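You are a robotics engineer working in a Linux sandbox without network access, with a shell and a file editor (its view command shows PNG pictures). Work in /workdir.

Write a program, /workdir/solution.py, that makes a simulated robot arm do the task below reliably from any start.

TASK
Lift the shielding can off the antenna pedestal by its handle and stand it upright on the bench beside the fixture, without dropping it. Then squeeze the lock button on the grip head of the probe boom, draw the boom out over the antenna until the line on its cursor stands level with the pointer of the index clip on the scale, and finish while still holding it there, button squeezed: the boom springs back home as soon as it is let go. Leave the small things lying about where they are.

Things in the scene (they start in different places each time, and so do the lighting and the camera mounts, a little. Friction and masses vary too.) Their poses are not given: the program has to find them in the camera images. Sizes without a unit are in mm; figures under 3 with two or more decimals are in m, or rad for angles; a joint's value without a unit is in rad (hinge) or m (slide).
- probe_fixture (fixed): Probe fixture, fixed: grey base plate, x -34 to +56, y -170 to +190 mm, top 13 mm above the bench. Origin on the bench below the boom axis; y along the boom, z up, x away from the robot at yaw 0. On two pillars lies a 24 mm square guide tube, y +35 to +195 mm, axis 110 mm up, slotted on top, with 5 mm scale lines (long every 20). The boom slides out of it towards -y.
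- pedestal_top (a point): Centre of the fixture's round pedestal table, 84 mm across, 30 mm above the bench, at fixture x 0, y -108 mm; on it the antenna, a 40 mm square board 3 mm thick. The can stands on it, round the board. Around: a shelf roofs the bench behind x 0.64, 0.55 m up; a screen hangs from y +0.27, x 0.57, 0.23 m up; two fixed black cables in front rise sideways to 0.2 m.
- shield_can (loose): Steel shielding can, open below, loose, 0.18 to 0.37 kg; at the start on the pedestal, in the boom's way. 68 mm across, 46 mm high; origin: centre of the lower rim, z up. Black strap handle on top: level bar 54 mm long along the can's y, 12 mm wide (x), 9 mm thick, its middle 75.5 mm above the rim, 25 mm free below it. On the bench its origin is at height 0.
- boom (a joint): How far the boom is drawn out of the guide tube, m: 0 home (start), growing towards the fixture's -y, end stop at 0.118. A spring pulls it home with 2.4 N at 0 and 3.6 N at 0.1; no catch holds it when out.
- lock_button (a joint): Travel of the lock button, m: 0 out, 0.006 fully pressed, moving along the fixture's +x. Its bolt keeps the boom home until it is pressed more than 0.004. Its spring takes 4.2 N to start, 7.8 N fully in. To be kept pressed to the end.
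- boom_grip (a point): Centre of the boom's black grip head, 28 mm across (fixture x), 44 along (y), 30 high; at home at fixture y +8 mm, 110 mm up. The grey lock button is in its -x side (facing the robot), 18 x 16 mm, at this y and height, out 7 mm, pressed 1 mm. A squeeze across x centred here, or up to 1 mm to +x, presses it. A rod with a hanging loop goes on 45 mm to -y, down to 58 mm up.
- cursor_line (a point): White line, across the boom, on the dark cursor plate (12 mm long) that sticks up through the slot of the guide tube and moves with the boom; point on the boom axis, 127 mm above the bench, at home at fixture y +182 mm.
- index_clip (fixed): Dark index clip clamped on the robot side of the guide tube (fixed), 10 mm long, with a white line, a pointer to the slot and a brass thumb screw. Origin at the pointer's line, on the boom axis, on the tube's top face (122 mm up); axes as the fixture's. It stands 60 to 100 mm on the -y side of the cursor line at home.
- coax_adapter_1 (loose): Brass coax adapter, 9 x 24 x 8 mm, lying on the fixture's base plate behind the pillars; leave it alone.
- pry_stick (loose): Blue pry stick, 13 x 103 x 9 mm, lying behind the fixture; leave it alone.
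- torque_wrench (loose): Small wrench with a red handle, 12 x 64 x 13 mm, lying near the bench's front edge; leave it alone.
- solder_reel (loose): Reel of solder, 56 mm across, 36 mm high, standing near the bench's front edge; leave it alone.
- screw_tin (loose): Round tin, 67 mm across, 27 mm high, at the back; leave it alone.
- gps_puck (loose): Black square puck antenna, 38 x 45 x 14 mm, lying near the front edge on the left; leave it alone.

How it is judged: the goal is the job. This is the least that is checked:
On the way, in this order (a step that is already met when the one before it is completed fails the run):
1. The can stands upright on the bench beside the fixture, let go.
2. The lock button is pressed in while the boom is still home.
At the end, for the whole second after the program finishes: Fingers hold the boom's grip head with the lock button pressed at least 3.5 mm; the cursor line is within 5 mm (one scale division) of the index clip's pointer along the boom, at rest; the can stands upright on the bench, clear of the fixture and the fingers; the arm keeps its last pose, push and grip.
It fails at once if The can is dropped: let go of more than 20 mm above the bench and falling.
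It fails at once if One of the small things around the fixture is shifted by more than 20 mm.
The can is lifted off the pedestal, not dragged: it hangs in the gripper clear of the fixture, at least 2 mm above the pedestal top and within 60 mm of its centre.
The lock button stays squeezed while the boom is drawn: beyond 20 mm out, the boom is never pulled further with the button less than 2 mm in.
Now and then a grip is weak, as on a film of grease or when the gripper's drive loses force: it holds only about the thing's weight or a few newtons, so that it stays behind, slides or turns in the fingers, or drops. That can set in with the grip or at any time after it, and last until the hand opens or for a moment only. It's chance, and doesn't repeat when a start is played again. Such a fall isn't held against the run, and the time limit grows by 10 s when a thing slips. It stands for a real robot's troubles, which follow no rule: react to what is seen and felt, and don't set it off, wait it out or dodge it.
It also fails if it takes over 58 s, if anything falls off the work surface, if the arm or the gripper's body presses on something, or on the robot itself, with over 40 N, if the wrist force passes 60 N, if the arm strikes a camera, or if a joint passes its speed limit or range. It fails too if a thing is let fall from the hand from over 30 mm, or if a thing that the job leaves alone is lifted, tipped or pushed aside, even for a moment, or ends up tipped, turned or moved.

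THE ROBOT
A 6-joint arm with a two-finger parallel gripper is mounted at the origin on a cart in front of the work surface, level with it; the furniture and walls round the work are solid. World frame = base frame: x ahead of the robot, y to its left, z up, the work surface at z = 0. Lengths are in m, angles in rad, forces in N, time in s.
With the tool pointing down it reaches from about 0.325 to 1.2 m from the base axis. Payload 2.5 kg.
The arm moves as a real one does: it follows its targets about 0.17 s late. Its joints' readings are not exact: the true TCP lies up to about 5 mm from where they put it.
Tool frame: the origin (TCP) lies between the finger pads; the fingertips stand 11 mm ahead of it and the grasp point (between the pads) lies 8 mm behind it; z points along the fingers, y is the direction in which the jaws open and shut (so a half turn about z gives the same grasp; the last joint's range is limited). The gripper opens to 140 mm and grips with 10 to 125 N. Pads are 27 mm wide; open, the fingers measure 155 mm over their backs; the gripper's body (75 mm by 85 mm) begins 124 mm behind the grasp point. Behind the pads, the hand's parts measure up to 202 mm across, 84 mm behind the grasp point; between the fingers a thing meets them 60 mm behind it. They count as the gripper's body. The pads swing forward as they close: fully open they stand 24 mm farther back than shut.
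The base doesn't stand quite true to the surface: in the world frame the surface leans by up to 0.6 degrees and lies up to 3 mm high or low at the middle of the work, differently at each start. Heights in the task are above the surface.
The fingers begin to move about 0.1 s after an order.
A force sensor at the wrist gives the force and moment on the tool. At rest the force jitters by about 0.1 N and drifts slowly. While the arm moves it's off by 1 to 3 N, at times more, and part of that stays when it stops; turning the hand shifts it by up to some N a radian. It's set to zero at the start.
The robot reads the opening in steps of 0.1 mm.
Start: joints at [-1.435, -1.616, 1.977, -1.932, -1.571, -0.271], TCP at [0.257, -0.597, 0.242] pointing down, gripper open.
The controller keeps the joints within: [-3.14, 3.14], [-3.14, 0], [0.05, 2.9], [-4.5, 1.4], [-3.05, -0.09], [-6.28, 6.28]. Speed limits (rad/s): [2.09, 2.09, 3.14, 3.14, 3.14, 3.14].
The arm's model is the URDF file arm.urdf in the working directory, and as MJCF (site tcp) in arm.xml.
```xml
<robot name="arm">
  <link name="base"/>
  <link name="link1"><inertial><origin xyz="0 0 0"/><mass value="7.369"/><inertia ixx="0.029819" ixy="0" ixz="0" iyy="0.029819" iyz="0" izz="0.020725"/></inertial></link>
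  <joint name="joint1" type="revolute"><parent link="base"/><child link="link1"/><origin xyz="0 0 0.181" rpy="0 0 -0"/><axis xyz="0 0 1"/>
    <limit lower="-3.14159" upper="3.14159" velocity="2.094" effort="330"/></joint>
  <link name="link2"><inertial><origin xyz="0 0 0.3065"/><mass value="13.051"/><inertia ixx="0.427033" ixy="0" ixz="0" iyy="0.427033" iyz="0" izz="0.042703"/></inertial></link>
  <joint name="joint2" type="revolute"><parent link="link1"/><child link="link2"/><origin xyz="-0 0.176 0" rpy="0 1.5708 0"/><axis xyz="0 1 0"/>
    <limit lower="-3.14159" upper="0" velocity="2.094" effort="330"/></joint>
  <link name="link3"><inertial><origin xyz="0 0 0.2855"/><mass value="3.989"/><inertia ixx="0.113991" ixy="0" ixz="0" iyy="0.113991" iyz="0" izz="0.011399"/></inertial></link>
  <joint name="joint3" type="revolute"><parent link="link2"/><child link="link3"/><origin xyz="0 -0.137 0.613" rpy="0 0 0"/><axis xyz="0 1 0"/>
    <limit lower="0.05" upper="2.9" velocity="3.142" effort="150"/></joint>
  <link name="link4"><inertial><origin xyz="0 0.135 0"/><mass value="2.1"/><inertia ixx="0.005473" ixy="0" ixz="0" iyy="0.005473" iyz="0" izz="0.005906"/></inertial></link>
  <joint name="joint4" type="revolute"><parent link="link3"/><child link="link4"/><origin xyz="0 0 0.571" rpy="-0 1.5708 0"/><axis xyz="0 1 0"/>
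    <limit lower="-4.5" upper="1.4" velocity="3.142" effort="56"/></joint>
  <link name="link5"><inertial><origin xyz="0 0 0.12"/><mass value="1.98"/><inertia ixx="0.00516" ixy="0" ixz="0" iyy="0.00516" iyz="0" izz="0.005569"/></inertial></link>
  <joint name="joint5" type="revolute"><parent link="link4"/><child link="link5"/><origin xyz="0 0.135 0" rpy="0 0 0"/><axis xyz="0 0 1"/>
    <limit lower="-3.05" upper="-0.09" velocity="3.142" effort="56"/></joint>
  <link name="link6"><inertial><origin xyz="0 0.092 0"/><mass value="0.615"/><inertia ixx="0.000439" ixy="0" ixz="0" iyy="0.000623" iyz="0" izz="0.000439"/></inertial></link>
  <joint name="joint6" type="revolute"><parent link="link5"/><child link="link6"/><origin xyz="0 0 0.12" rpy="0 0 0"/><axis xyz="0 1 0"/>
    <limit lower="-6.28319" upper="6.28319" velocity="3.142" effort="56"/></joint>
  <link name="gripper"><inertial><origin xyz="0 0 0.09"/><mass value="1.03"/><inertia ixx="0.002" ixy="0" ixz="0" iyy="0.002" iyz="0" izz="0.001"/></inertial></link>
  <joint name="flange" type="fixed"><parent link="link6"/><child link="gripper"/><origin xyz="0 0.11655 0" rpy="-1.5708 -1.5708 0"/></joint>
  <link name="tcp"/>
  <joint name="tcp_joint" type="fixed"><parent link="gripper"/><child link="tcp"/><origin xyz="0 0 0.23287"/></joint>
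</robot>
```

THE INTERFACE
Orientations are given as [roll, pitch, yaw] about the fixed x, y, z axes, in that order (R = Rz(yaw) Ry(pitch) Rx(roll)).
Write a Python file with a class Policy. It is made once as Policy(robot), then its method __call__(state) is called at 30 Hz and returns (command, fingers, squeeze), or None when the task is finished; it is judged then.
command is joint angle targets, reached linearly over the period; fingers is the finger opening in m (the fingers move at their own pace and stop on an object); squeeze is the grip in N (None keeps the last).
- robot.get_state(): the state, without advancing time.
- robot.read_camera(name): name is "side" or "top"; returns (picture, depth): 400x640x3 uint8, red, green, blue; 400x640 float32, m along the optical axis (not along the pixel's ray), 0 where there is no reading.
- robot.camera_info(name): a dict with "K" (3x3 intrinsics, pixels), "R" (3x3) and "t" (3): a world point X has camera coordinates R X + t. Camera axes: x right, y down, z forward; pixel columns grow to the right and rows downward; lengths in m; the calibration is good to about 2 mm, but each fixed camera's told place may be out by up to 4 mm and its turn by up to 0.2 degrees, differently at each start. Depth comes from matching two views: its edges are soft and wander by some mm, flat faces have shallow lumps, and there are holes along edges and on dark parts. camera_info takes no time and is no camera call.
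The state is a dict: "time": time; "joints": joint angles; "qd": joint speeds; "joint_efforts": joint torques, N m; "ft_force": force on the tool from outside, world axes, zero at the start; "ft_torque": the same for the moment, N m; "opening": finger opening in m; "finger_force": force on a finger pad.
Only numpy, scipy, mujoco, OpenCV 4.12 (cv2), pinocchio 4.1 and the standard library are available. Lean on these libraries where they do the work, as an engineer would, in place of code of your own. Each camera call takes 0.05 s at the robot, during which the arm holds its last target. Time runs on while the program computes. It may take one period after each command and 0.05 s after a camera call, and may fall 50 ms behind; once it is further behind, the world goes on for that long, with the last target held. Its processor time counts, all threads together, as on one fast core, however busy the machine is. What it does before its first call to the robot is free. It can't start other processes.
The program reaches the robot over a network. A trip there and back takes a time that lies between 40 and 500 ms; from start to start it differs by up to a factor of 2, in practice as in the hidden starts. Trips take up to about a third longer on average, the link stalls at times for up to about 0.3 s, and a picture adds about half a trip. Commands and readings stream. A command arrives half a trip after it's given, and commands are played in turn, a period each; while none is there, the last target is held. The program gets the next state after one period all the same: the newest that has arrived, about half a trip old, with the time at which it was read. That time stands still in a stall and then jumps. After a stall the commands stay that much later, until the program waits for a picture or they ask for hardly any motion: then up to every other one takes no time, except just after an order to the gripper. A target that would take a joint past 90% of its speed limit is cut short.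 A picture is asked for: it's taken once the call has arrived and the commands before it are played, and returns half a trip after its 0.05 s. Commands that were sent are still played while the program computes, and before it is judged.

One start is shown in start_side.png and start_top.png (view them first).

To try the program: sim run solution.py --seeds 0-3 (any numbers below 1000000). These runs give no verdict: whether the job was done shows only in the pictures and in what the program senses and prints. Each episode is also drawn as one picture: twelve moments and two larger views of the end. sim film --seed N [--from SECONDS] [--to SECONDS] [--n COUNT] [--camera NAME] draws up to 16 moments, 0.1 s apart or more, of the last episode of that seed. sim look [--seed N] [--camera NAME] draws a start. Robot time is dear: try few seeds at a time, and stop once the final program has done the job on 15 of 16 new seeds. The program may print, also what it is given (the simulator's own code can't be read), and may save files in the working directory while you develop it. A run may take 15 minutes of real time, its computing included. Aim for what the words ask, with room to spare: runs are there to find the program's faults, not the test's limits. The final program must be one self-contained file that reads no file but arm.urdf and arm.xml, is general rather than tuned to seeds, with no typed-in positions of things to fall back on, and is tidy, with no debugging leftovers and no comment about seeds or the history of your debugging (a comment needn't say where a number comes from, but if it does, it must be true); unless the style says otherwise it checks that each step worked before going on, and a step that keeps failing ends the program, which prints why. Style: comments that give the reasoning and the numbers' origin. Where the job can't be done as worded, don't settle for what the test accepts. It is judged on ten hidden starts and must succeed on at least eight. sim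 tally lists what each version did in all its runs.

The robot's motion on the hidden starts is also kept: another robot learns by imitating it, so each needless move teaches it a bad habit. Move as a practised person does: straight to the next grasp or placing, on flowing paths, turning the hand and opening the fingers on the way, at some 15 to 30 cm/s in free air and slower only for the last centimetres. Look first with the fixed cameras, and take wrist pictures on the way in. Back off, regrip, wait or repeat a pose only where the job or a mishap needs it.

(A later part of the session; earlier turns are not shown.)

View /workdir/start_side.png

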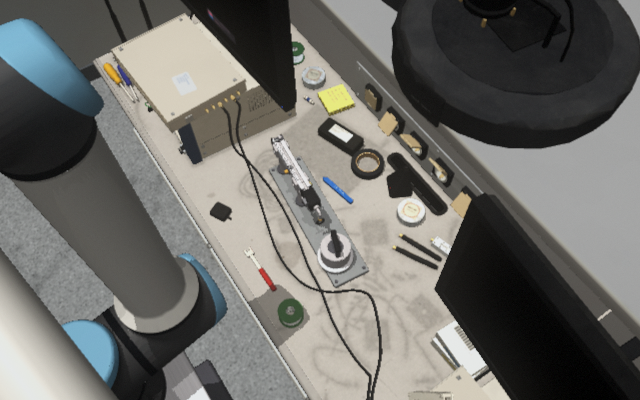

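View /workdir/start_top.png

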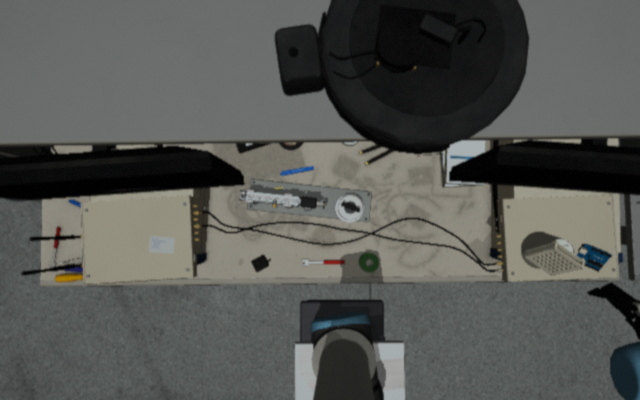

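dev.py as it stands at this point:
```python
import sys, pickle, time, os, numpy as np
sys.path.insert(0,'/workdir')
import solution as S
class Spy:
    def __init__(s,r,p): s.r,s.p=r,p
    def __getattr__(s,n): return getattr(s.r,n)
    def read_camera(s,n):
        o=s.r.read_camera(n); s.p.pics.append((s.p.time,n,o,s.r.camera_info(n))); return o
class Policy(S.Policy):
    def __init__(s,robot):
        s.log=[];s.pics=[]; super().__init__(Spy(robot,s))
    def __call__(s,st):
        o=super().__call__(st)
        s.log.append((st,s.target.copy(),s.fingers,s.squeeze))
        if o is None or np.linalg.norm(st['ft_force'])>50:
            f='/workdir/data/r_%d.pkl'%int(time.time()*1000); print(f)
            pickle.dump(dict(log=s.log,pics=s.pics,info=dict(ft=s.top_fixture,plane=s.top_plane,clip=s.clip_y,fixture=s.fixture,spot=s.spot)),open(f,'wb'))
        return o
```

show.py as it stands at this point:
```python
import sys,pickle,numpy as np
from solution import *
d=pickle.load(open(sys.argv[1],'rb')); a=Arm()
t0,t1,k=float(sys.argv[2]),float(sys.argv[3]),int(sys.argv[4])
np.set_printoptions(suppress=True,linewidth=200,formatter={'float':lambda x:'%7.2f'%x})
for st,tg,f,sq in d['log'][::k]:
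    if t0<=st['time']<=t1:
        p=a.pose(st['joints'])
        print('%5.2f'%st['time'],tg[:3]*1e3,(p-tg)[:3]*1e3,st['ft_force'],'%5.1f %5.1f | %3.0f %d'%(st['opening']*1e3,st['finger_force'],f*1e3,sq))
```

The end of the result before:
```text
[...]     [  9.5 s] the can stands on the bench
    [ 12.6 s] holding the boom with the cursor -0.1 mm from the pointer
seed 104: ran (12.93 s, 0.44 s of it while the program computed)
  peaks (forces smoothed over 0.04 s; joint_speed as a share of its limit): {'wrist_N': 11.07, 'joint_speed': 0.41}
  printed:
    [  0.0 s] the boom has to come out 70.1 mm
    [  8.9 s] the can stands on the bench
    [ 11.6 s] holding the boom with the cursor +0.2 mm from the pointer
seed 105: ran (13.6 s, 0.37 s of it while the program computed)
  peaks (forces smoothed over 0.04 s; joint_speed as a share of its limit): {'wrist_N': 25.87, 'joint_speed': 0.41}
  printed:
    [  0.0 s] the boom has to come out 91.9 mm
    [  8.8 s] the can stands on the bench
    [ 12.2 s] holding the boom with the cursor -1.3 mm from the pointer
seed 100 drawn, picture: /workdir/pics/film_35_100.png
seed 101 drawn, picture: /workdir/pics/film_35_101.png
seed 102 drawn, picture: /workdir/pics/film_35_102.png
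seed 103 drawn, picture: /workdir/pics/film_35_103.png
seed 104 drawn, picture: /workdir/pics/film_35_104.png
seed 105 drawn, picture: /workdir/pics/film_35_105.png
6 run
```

```bash
cd /workdir; python - <<'E'
import cv2,numpy as np
T=[cv2.imread(f'pics/film_35_{s}.png') for s in range(100,106)]
T=[np.hstack([cv2.resize(t[830:990,190:470],None,fx=2,fy=2),t[780:1100,760:1120]]) for t in T]
cv2.imwrite('pics/a.png',np.vstack([np.hstack(T[i:i+2]) for i in (0,2,4)]))
E
sim run dev.py --seeds 101-101 | tee out.txt; python show.py $(grep -o '/workdir/data/r_.*pkl' out.txt) 6.3 11 2
```

View /workdir/pics/a.png

```text
seed 101: ran (21.63 s, 0.66 s of it while the program computed)
  peaks (forces smoothed over 0.04 s; joint_speed as a share of its limit): {'wrist_N': 26.3, 'joint_speed': 0.4}
  printed:
    [  0.0 s] the boom has to come out 63.1 mm
    [  5.1 s] the can slipped out of the fingers
    [  9.1 s] the can slipped out of the fingers
    [ 17.4 s] the can stands on the bench
    [ 20.3 s] holding the boom with the cursor +1.2 mm from the pointer
    /workdir/data/r_1799224010802.pkl
seed 101 drawn, picture: /workdir/pics/film_36_101.png
1 run
 6.30 [ 468.73  -39.40  196.72] [   7.69   -2.81   -3.29] [  -0.26    1.20    0.65]  36.0   0.0 |  55 10
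 6.67 [ 469.63  -39.39  196.25] [  -0.86   -0.06    0.48] [   0.17   -0.04    0.24]  36.0   0.0 |  55 10
 6.74 [ 472.46  -39.36  194.77] [  -3.75   -0.06    1.98] [   0.37    0.00    0.24]  36.0   0.0 |  55 10
 6.81 [ 477.93  -39.31  191.86] [  -9.15   -0.05    4.85] [   0.08    0.05    0.33]  41.9   0.0 |  55 10
 6.88 [ 486.12  -39.24  187.38] [ -16.75   -0.13    9.01] [  -0.05   -0.14    0.34]  54.5   0.0 |  55 10
 6.93 [ 496.92  -39.14  181.22] [ -26.09   -0.24   14.46] [  -0.23    0.06    0.59]  55.0   0.0 |  55 10
 7.00 [ 510.21  -39.02  173.15] [ -35.99   -0.36   20.84] [  -0.86    0.33    0.48]  55.0   0.0 |  55 10
 7.07 [ 525.37  -38.88  163.09] [ -45.51   -0.49   27.97] [  -0.44   -0.06    0.76]  55.0   0.0 |  55 10
 7.14 [ 540.71  -38.75  151.64] [ -51.59   -0.63   34.38] [  -1.37   -0.24    1.01]  55.0   0.0 |  55 10
 7.21 [ 554.11  -38.63  139.98] [ -54.13   -0.76   39.79] [  -0.93    0.31    0.81]  55.0   0.0 |  55 10
 7.28 [ 564.34  -38.53  129.11] [ -51.42   -0.84   42.63] [  -0.50    0.56    0.98]  55.0   0.0 |  55 10
 7.33 [ 571.37  -38.47  119.61] [ -46.20   -0.87   43.75] [  -1.24    0.26    1.05]  55.0   0.0 |  55 10
 7.41 [ 575.63  -38.43  112.01] [ -35.07   -0.79   39.39] [  -0.34   -0.07    0.27]  55.0   0.0 |  55 10
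 7.47 [ 577.89  -38.41  106.46] [ -26.79   -0.69   35.38] [   0.48    0.27   -0.93]  55.0   0.0 |  55 10
 7.54 [ 579.04  -38.40  102.21] [ -17.10   -0.49   27.96] [   1.14    0.21   -0.42]  55.0   0.0 |  55 10
 7.61 [ 579.66  -38.39   98.41] [ -10.88   -0.31   22.69] [   0.71    0.43   -0.01]  55.0   0.0 |  55 10
 7.67 [ 579.93  -38.39   95.64] [  -6.59   -0.19   18.04] [   0.71    0.53   -0.36]  55.0   0.0 |  55 10
 7.72 [ 579.98  -38.39   94.43] [  -4.36   -0.12   14.72] [   0.30    0.73   -0.68]  55.0   0.0 |  55 10
 7.80 [ 579.98  -38.39   94.28] [  -2.20   -0.06    9.29] [   0.30    0.01   -0.04]  55.0   0.0 |  55 10
 7.88 [ 579.98  -38.39   94.28] [  -1.06   -0.01    5.10] [   0.21    0.13   -0.19]  55.0   0.0 |   0 10
 7.94 [ 579.98  -38.39   94.28] [  -0.59    0.02    2.55] [  -0.13   -0.09   -0.42]  55.0   0.0 |   0 10
 8.01 [ 579.98  -38.39   94.28] [  -0.34    0.02    1.18] [  -0.00    0.12   -0.06]  55.0   0.0 |   0 10
 8.07 [ 579.98  -38.39   94.28] [  -0.18    0.03    0.52] [  -0.01    0.06   -0.14]  41.0   0.0 |   0 10
 8.13 [ 579.98  -38.39   94.28] [  -0.10    0.02    0.25] [   0.02    0.02    0.04]  26.5   0.0 |   0 10
 8.21 [ 579.98  -38.39   94.28] [  -0.08   -0.05    0.10] [  -0.25   -1.71    1.26]  11.3  14.4 |   0 10
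 8.28 [ 579.98  -38.39   94.28] [  -0.03   -0.13    0.10] [  -1.78   -1.21    2.30]  11.3  14.5 |   0 10
 8.34 [ 579.98  -38.39   94.67] [  -0.02   -0.14   -0.30] [  -2.27   -1.27    2.48]  11.3  14.6 |   0 10
 8.41 [ 579.99  -38.42   96.61] [  -0.04   -0.07   -2.27] [  -1.30   -0.76    1.09]  11.3  14.5 |   0 10
 8.47 [ 580.03  -38.60  101.27] [  -0.11    0.12   -6.96] [  -1.07   -0.68    1.00]  11.3  14.4 |   0 10
 8.54 [ 580.20  -39.29  108.62] [  -0.40    0.90  -14.13] [  -0.52   -0.20   -1.39]  11.3  14.2 |   0 10
 8.61 [ 580.57  -40.86  116.39] [  -0.86    2.48  -20.81] [  -0.63   -0.08   -1.45]  11.3  13.8 |   0 10
 8.67 [ 581.18  -43.39  121.95] [  -1.51    4.90  -24.00] [  -0.50    0.09   -2.08]  11.3  13.1 |   0 10
 8.74 [ 582.14  -47.42  124.75] [  -2.38    8.52  -21.41] [  -0.99    0.10   -1.53]  11.3  11.6 |   0 10
 8.81 [ 583.68  -53.88  125.97] [  -3.58   13.96  -16.40] [  -1.22    0.17   -0.43]  11.3  10.1 |   0 10
 8.84 [ 585.97  -63.45  126.51] [  -5.60   22.72  -13.83] [  -0.96    0.48   -0.29]  11.2   9.7 |   0 10
 8.84 [ 588.90  -75.73  126.52] [  -8.53   35.00  -13.83] [  -0.96    0.48   -0.29]  11.2   9.7 |   0 10
 8.84 [ 592.21  -89.56  126.10] [ -11.84   48.84  -13.41] [  -0.96    0.48   -0.29]  11.2   9.7 |   0 10
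 8.84 [ 595.61 -103.78  125.11] [ -15.24   63.05  -12.42] [  -0.96    0.48   -0.29]  11.2   9.7 |   0 10
 9.13 [ 597.28 -110.78  125.43] [ -13.78   58.22   -0.08] [   0.29    0.11    0.03]   0.0   0.0 |  36 10
 9.21 [ 597.24 -110.64  126.42] [ -13.60   57.17   -0.70] [  -0.06    1.29   -0.13]   0.0   0.0 |  36 10
 9.27 [ 596.95 -109.52  129.00] [ -12.82   53.82   -3.05] [  -0.48    1.54   -0.33]   0.0   0.0 |  36 10
 9.33 [ 596.07 -106.13  132.37] [ -10.47   44.32   -6.15] [   0.15    1.26   -0.31]   0.0   0.0 |  36 10
 9.41 [ 594.33  -99.47  134.81] [  -6.02   26.85   -8.49] [  -0.47    0.42   -0.15]   0.0   0.0 |  36 10
 9.47 [ 591.84  -89.96  135.59] [  -0.55    5.38   -9.60] [  -0.37    0.08    0.46]   0.0   0.0 |  36 10
 9.54 [ 589.16  -79.95  135.12] [   4.95  -16.31   -9.51] [   0.10   -1.66   -0.23]   0.0   0.0 |  36 10
 9.61 [ 585.99  -71.34  134.62] [   9.75  -32.28   -8.93] [   0.36   -1.32   -0.43]  14.0   0.0 |  36 10
 9.68 [ 581.12  -64.13  135.39] [  15.28  -42.93   -8.78] [   0.31   -0.87   -0.22]  30.7   0.0 |  36 10
 9.73 [ 573.27  -57.62  138.19] [  23.21  -50.02   -9.92] [   0.53   -0.71   -0.28]  35.9   0.0 |  36 10
 9.81 [ 562.21  -51.92  143.22] [  33.68  -53.32  -12.15] [   0.30   -1.36    1.17]  35.9   0.0 |  36 10
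 9.88 [ 548.87  -47.43  150.02] [  45.75  -52.63  -16.82] [   0.20   -0.60    0.87]  35.9   0.0 |  36 10
 9.94 [ 534.60  -44.24  157.79] [  58.10  -48.32  -23.41] [   0.50   -0.67    0.66]  36.0   0.0 |  36 10
10.01 [ 520.24  -42.12  165.94] [  69.98  -41.96  -31.24] [   0.41    0.04   -0.23]  36.0   0.0 |  36 10
10.07 [ 506.29  -40.77  174.08] [  80.58  -35.04  -39.20] [   0.71    0.13   -0.18]  36.0   0.0 |  36 10
10.14 [ 493.78  -39.99  181.52] [  88.09  -28.17  -45.75] [   1.08    0.39   -0.75]  35.9   0.0 |  36 10
10.20 [ 483.69  -39.61  187.59] [  92.06  -22.53  -49.74] [   1.28   -0.27   -0.75]  36.0   0.0 |  36 10
10.28 [ 476.27  -39.46  192.10] [  88.76  -15.95  -49.57] [   1.42    0.95   -0.97]  36.0   0.0 |  36 10
10.33 [ 471.59  -39.41  194.96] [  83.24  -11.77  -47.37] [   0.77    0.48   -0.85]  36.0   0.0 |  36 10
10.41 [ 469.34  -39.40  196.33] [  70.92   -7.50  -40.93] [   0.45    0.45    0.54]  36.0   0.0 |  36 10
10.47 [ 468.71  -39.40  196.72] [  57.97   -4.83  -33.67] [  -0.04    0.15    0.06]  36.0   0.0 |  36 10
10.54 [ 468.64  -39.40  196.76] [  44.66   -2.99  -25.97] [  -0.10    0.27    0.26]  36.0   0.0 |  36 10
10.60 [ 468.64  -39.40  196.76] [  33.86   -1.95  -19.51] [   0.00    0.46   -0.21]  36.0   0.0 |  36 10
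10.67 [ 468.64  -39.40  196.76] [  23.02   -1.14  -13.20] [  -0.15    0.23   -0.01]  36.0   0.0 |  36 10
10.74 [ 468.64  -39.40  196.76] [  13.52   -0.60   -7.61] [  -0.58   -0.43    0.33]  36.0   0.0 |  36 10
10.81 [ 468.73  -39.40  196.72] [   7.56   -0.33   -4.12] [  -0.68   -0.16    0.11]  36.0   0.0 |  55 10
```

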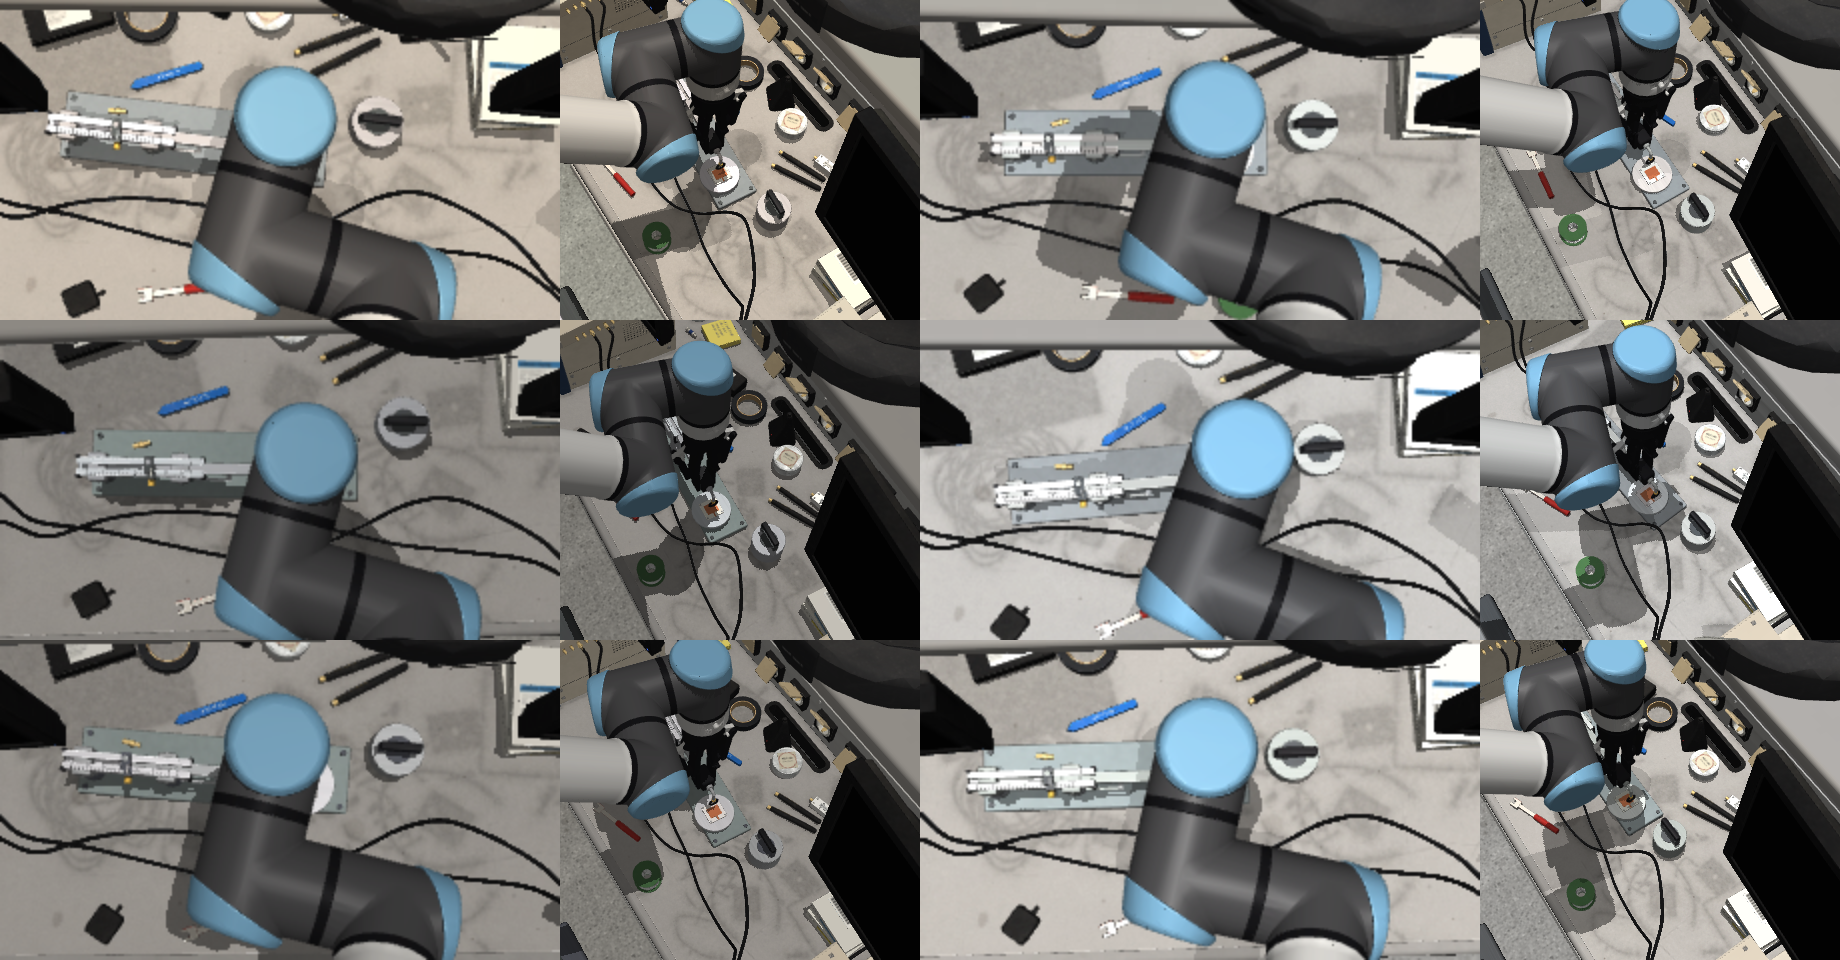

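```bash
cd /workdir; sim run solution.py --seeds 106-115 | grep -v drawn
```

```text
seed 106: ran (13.87 s, 0.46 s of it while the program computed)
  peaks (forces smoothed over 0.04 s; joint_speed as a share of its limit): {'wrist_N': 17.93, 'joint_speed': 0.39}
  printed:
    [  0.0 s] the boom has to come out 94.4 mm
    [  9.4 s] the can stands on the bench
    [ 12.5 s] holding the boom with the cursor -0.1 mm from the pointer
seed 107: ran (13.81 s, 0.28 s of it while the program computed)
  peaks (forces smoothed over 0.04 s; joint_speed as a share of its limit): {'wrist_N': 26.53, 'joint_speed': 0.4}
  printed:
    [  0.0 s] the boom has to come out 97.1 mm
    [  9.1 s] the can stands on the bench
    [ 12.4 s] holding the boom with the cursor -0.1 mm from the pointer
seed 108: ran (14.02 s, 0.41 s of it while the program computed)
  peaks (forces smoothed over 0.04 s; joint_speed as a share of its limit): {'wrist_N': 27.7, 'joint_speed': 0.41}
  printed:
    [  0.0 s] the boom has to come out 97.0 mm
    [  9.0 s] the can stands on the bench
    [ 12.7 s] holding the boom with the cursor -0.3 mm from the pointer
seed 109: ran (13.94 s, 0.35 s of it while the program computed)
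  peaks (forces smoothed over 0.04 s; joint_speed as a share of its limit): {'wrist_N': 18.44, 'joint_speed': 0.41}
  printed:
    [  0.0 s] the boom has to come out 92.0 mm
    [  9.2 s] the can stands on the bench
    [ 12.6 s] holding the boom with the cursor +0.9 mm from the pointer
seed 110: ran (13.1 s, 0.42 s of it while the program computed)
  peaks (forces smoothed over 0.04 s; joint_speed as a share of its limit): {'wrist_N': 11.95, 'joint_speed': 0.4}
  printed:
    [  0.0 s] the boom has to come out 64.4 mm
    [  9.1 s] the can stands on the bench
    [ 11.8 s] holding the boom with the cursor -0.6 mm from the pointer
seed 111: ran (17.18 s, 0.47 s of it while the program computed)
  peaks (forces smoothed over 0.04 s; joint_speed as a share of its limit): {'wrist_N': 25.07, 'joint_speed': 0.4}
  printed:
    [  0.0 s] the boom has to come out 96.4 mm
    [  4.8 s] the can slipped out of the fingers
    [ 12.5 s] the can stands on the bench
    [ 15.8 s] holding the boom with the cursor +0.9 mm from the pointer
seed 112: ran (13.35 s, 0.47 s of it while the program computed)
  peaks (forces smoothed over 0.04 s; joint_speed as a share of its limit): {'wrist_N': 24.59, 'joint_speed': 0.42}
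  printed:
    [  0.0 s] the boom has to come out 80.2 mm
    [  9.2 s] the can stands on the bench
    [ 12.0 s] holding the boom with the cursor +0.2 mm from the pointer
seed 113: ran (13.47 s, 0.41 s of it while the program computed)
  peaks (forces smoothed over 0.04 s; joint_speed as a share of its limit): {'wrist_N': 27.24, 'joint_speed': 0.4}
  printed:
    [  0.0 s] the boom has to come out 60.1 mm
    [  9.2 s] the can stands on the bench
    [ 12.1 s] holding the boom with the cursor -0.1 mm from the pointer
seed 114: ran (12.73 s, 0.42 s of it while the program computed)
  peaks (forces smoothed over 0.04 s; joint_speed as a share of its limit): {'wrist_N': 9.5, 'joint_speed': 0.39}
  printed:
    [  0.0 s] the boom has to come out 74.3 mm
    [  8.6 s] the can stands on the bench
    [ 11.4 s] holding the boom with the cursor +0.2 mm from the pointer
seed 115: ran (13.45 s, 0.43 s of it while the program computed)
  peaks (forces smoothed over 0.04 s; joint_speed as a share of its limit): {'wrist_N': 25.0, 'joint_speed': 0.4}
  printed:
    [  0.0 s] the boom has to come out 95.3 mm
    [  8.9 s] the can stands on the bench
    [ 12.1 s] holding the boom with the cursor +1.2 mm from the pointer
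10 run
```

```bash
cd /workdir; python - <<'E'
import cv2,numpy as np,glob
T=[cv2.imread(sorted(glob.glob(f'pics/film_*_{s}.png'))[-1]) for s in range(106,116)]
T=[np.hstack([cv2.resize(t[830:990,190:470],None,fx=2,fy=2),t[780:1100,760:1120]]) for t in T]
cv2.imwrite('pics/a.png',np.vstack([np.hstack(T[i:i+2]) for i in range(0,10,2)]))
E
sim tally; sed -n 1,60p solution.py; sed -n '/def press_button/,$p' solution.py
```

View /workdir/pics/a.png

```text
version 1, grab.py: 12 runs, on seeds 0-11; peak wrist force 0 N, highest fall 0 mm, largest shift of a thing to be left alone 0 mm
version 2, dev.py: 2 runs, on seeds 0-1; peak wrist force 25 N, highest fall 1 mm, largest shift of a thing to be left alone 0 mm
version 3, dev1.py: 2 runs, on seeds 2-3; peak wrist force 60 N, highest fall 0 mm, largest shift of a thing to be left alone 0 mm
version 4, dev1.py: 1 runs, on seeds 2; peak wrist force 45 N, highest fall 0 mm, largest shift of a thing to be left alone 0 mm
version 5, dev.py: 4 runs, on seeds 4-7; peak wrist force 0 N, highest fall 0 mm, largest shift of a thing to be left alone 0 mm
version 6, dev.py: 5 runs, on seeds 4-7,101; peak wrist force 38 N, highest fall 0 mm, largest shift of a thing to be left alone 0 mm
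version 7, inj.py: 2 runs, on seeds 8-9; peak wrist force 25 N, highest fall 2 mm, largest shift of a thing to be left alone 0 mm
version 8, inj.py: 2 runs, on seeds 10-11; peak wrist force 14 N, highest fall 0 mm, largest shift of a thing to be left alone 0 mm
version 9, solution.py as it stands: 16 runs, on seeds 100-115; peak wrist force 39 N, highest fall 0 mm, largest shift of a thing to be left alone 0 mm
"""Set the shielding can aside, then draw the probe boom out to the index clip and hold it there.

Plan
  1. One picture from each fixed camera gives the fixture, the can, the clip and a free spot on the
     bench. Depth only gives rough places (its edges wander); the fine fits use the colour pictures.
  2. The can is carried low by its handle and let go when the wrist feels the bench.
  3. The open fingers slide along the boom to its head, centre on it by feel and squeeze the button.
  4. The boom is drawn by the measured distance and the top camera confirms where the cursor stands.
A grip that gives way is noticed from the fingers or in that picture, and the step is done again.

Lengths are in m. Sizes of things and of the hand come from the task text unless a comment says
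"measured". A planar pose is (x, y, yaw); a tool pose is (x, y, z, yaw) with the fingers pointing down
and yaw the direction in which the jaws open.
"""
import cv2
import mujoco
import numpy as np
from scipy import interpolate, ndimage

cv2.setNumThreads(1)

MM = 1e-3
DT = 1 / 30
UP = np.array([0.0, 0.0, 1.0, 0.0])
TRIES = 6                       # per step; a repeat after a slip takes about 4 s, and the slip adds 10 s to the limit

# The fixture in its own frame, and the can.
PLATE_LOW, PLATE_HIGH = np.array([-34, -170]) * MM, np.array([56, 190]) * MM
PEDESTAL, PEDESTAL_H = np.array([0, -108]) * MM, 30 * MM
HEAD_Y, CURSOR_HOME_Y = 8 * MM, 182 * MM
CAN_RADIUS, LID_H = 34 * MM, 46 * MM
SHELF_X = 0.64

# Heights of the TCP. The grasp point lies 8 mm above it.
HANDLE_TCP_H = (75.5 - 8) * MM  # above the can's rim; the fingertips stay 10 mm above the lid
HEAD_TCP_H = (110 - 8) * MM
# If the can stays behind, the bar leaves the pads after some 24 mm of lift, so with 35 mm such a slip shows
# in the opening. Much higher, and the wrist's top (measured: 0.41 above the TCP) would reach the shelf.
CARRY_TCP_H = PEDESTAL_H + HANDLE_TCP_H + 35 * MM

# Openings leave room for the camera and arm errors together (about 10 mm) with as much again to spare.
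HANDLE_OPENING, HEAD_OPENING = 55 * MM, 80 * MM
RELEASE_OPENING = 36 * MM       # narrow, as a cable arches past the hand near the free bench
# Readings when holding (measured; the pads give a little): 11 mm on the 12 mm bar. On the head with
# the button fully in (29 mm), 28.2 mm at the light grip and 27 mm at the firm one.
HANDLE_HELD = (8 * MM, 15 * MM)
HEAD_PRESSED = 28.2 * MM
# The light grip holds several times the can's 3.6 N, yet lets the bar slide at some 40 N (measured)
# if the can meets the bench early. The firm grip is about four times the button's 7.8 N.
LIGHT_GRIP, FIRM_GRIP = 10, 30
BUMP_FORCE = 15                 # well above the 1 to 3 N the sensor is off while moving


class Failure(Exception):
    """The job cannot go on; the message says why."""


# ---------------------------------------------------------------------------------------- geometry

def rot2(angle):
    def press_button(self):
        """The head cannot move sideways, so the hand has to centre on it. A finger that touches first stalls
        the gripper: the wrist force tells which one, and half the excess opening tells by how much
        (plus 0.3 mm, measured, by which that finger gives)."""
        across = np.r_[np.cos(self.fixture[2]), np.sin(self.fixture[2]), 0, 0]
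        yield from self.wait(lambda: self.near_target(8 * MM), 1)
        rest = self.force

        def push():
            return (self.force - rest) @ across[:3]

        def pressed():
            return self.opening < HEAD_PRESSED + 1 * MM

        def centred():
            return pressed() and abs(push()) < 10

        yield from self.close_fingers()
        for _ in range(3):
            if centred() or abs(push()) < 2:
                break
            shift = max(self.opening - HEAD_PRESSED, 0) / 2 + 0.3 * MM
            yield from self.follow(trajectory([self.target, self.pose + np.sign(push()) * shift * across], 0.04))
            yield from self.wait(centred, 0.4)
        # With the button at its stiffest the light grip may fall just short, so the firm grip decides.
        if self.opening < HEAD_PRESSED + 4 * MM:
            self.squeeze = FIRM_GRIP
            yield from self.wait(lambda: pressed() and self.finger_force > 0.9 * FIRM_GRIP, 0.8)
            self.held_opening = self.opening
            if pressed() and self.holds_head() and self.opening > HEAD_PRESSED - 3 * MM:
                return True
        self.say(f"the button did not go in (opening {self.opening / MM:.1f} mm, {self.finger_force:.0f} N)")
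        return False

    def holds_head(self):
        """The opening grows if the button pushes the fingers apart, and shrinks by 1 mm if the pad leaves it."""
        return abs(self.opening - self.held_opening) < 0.7 * MM and self.finger_force > 0.5 * FIRM_GRIP

    def pull(self, stroke):
        """Moves along the boom. Across it the target trails the measured position, so that the guide tube
        steers the hand and no side load builds up to ease the finger off the button."""
        along = stroke / np.linalg.norm(stroke)
        start, aside = self.target, np.zeros(4)
        poses = trajectory([start, start + stroke], 0.1, 0.05)
        for i in range(len(poses) + round(2 / DT)):                     # the arm gets 2 s to catch up
            if not self.holds_head():
                self.target = self.pose
                self.say("the grip on the boom gave way")
                return False
            if i >= len(poses) and abs((self.pose - poses[-1]) @ along) < 0.5 * MM:
                break
            offset = np.r_[(self.pose - start)[:3], 0]
            aside += 0.3 * (offset - (offset @ along) * along - aside)
            self.target = poses[min(i, len(poses) - 1)] + aside
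            yield
        return True

    def confirm(self, outward):
        """Checks the cursor against the clip. The reading is good to about 1 mm, so 2.5 mm counts as level.
        A small slip is made up, as long as the 27 mm pad still covers most of the 18 mm button."""
        made_up = 0
        for _ in range(3):
            cursor_y = find_cursor(self.look("top", self.top_plane), self.top_fixture, self.clip_y)
            yield                                                       # for a state newer than the picture
            if not self.holds_head():
                break
            if cursor_y is None:        # after a slip of 25 mm the pad would be off the button, so the picture is at fault
                self.say("holding the boom at the measured stroke; the picture does not show the cursor clearly")
                return True
            short = cursor_y - self.clip_y
            if abs(short) < 2.5 * MM:
                self.say(f"holding the boom with the cursor {short / MM:+.1f} mm from the pointer")
                return True
            made_up += short
            if abs(made_up) > 8 * MM:
                break
            self.say(f"the cursor is {short / MM:+.1f} mm from the pointer; correcting")
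            if not (yield from self.pull(short * outward)):
                return False
        self.say("the boom has slid back in the fingers")
        return False
```

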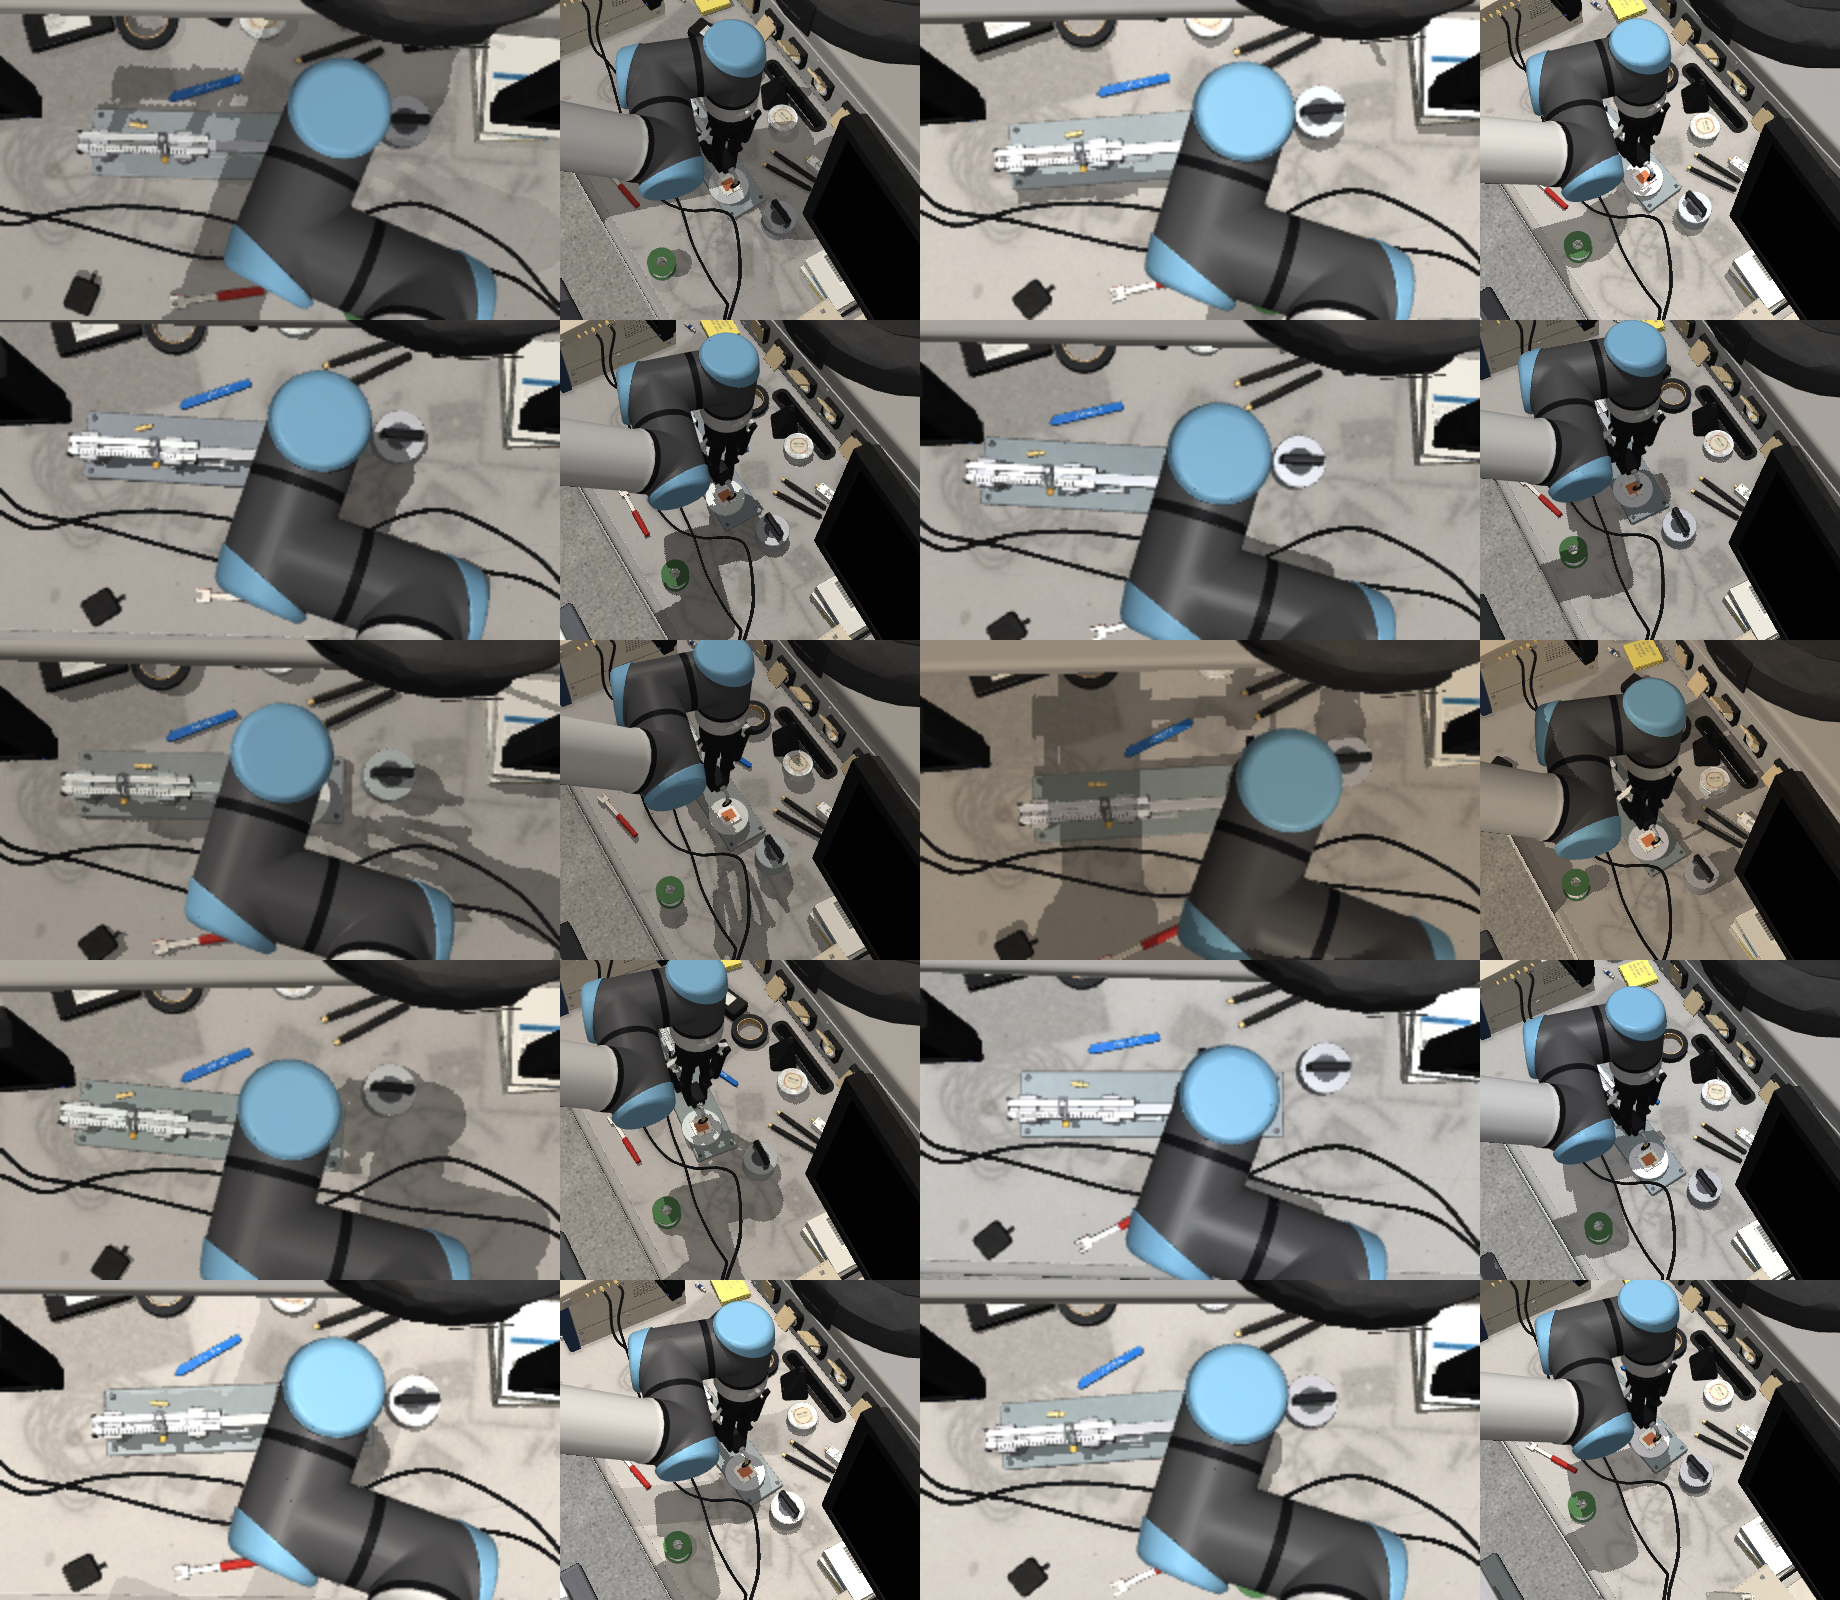

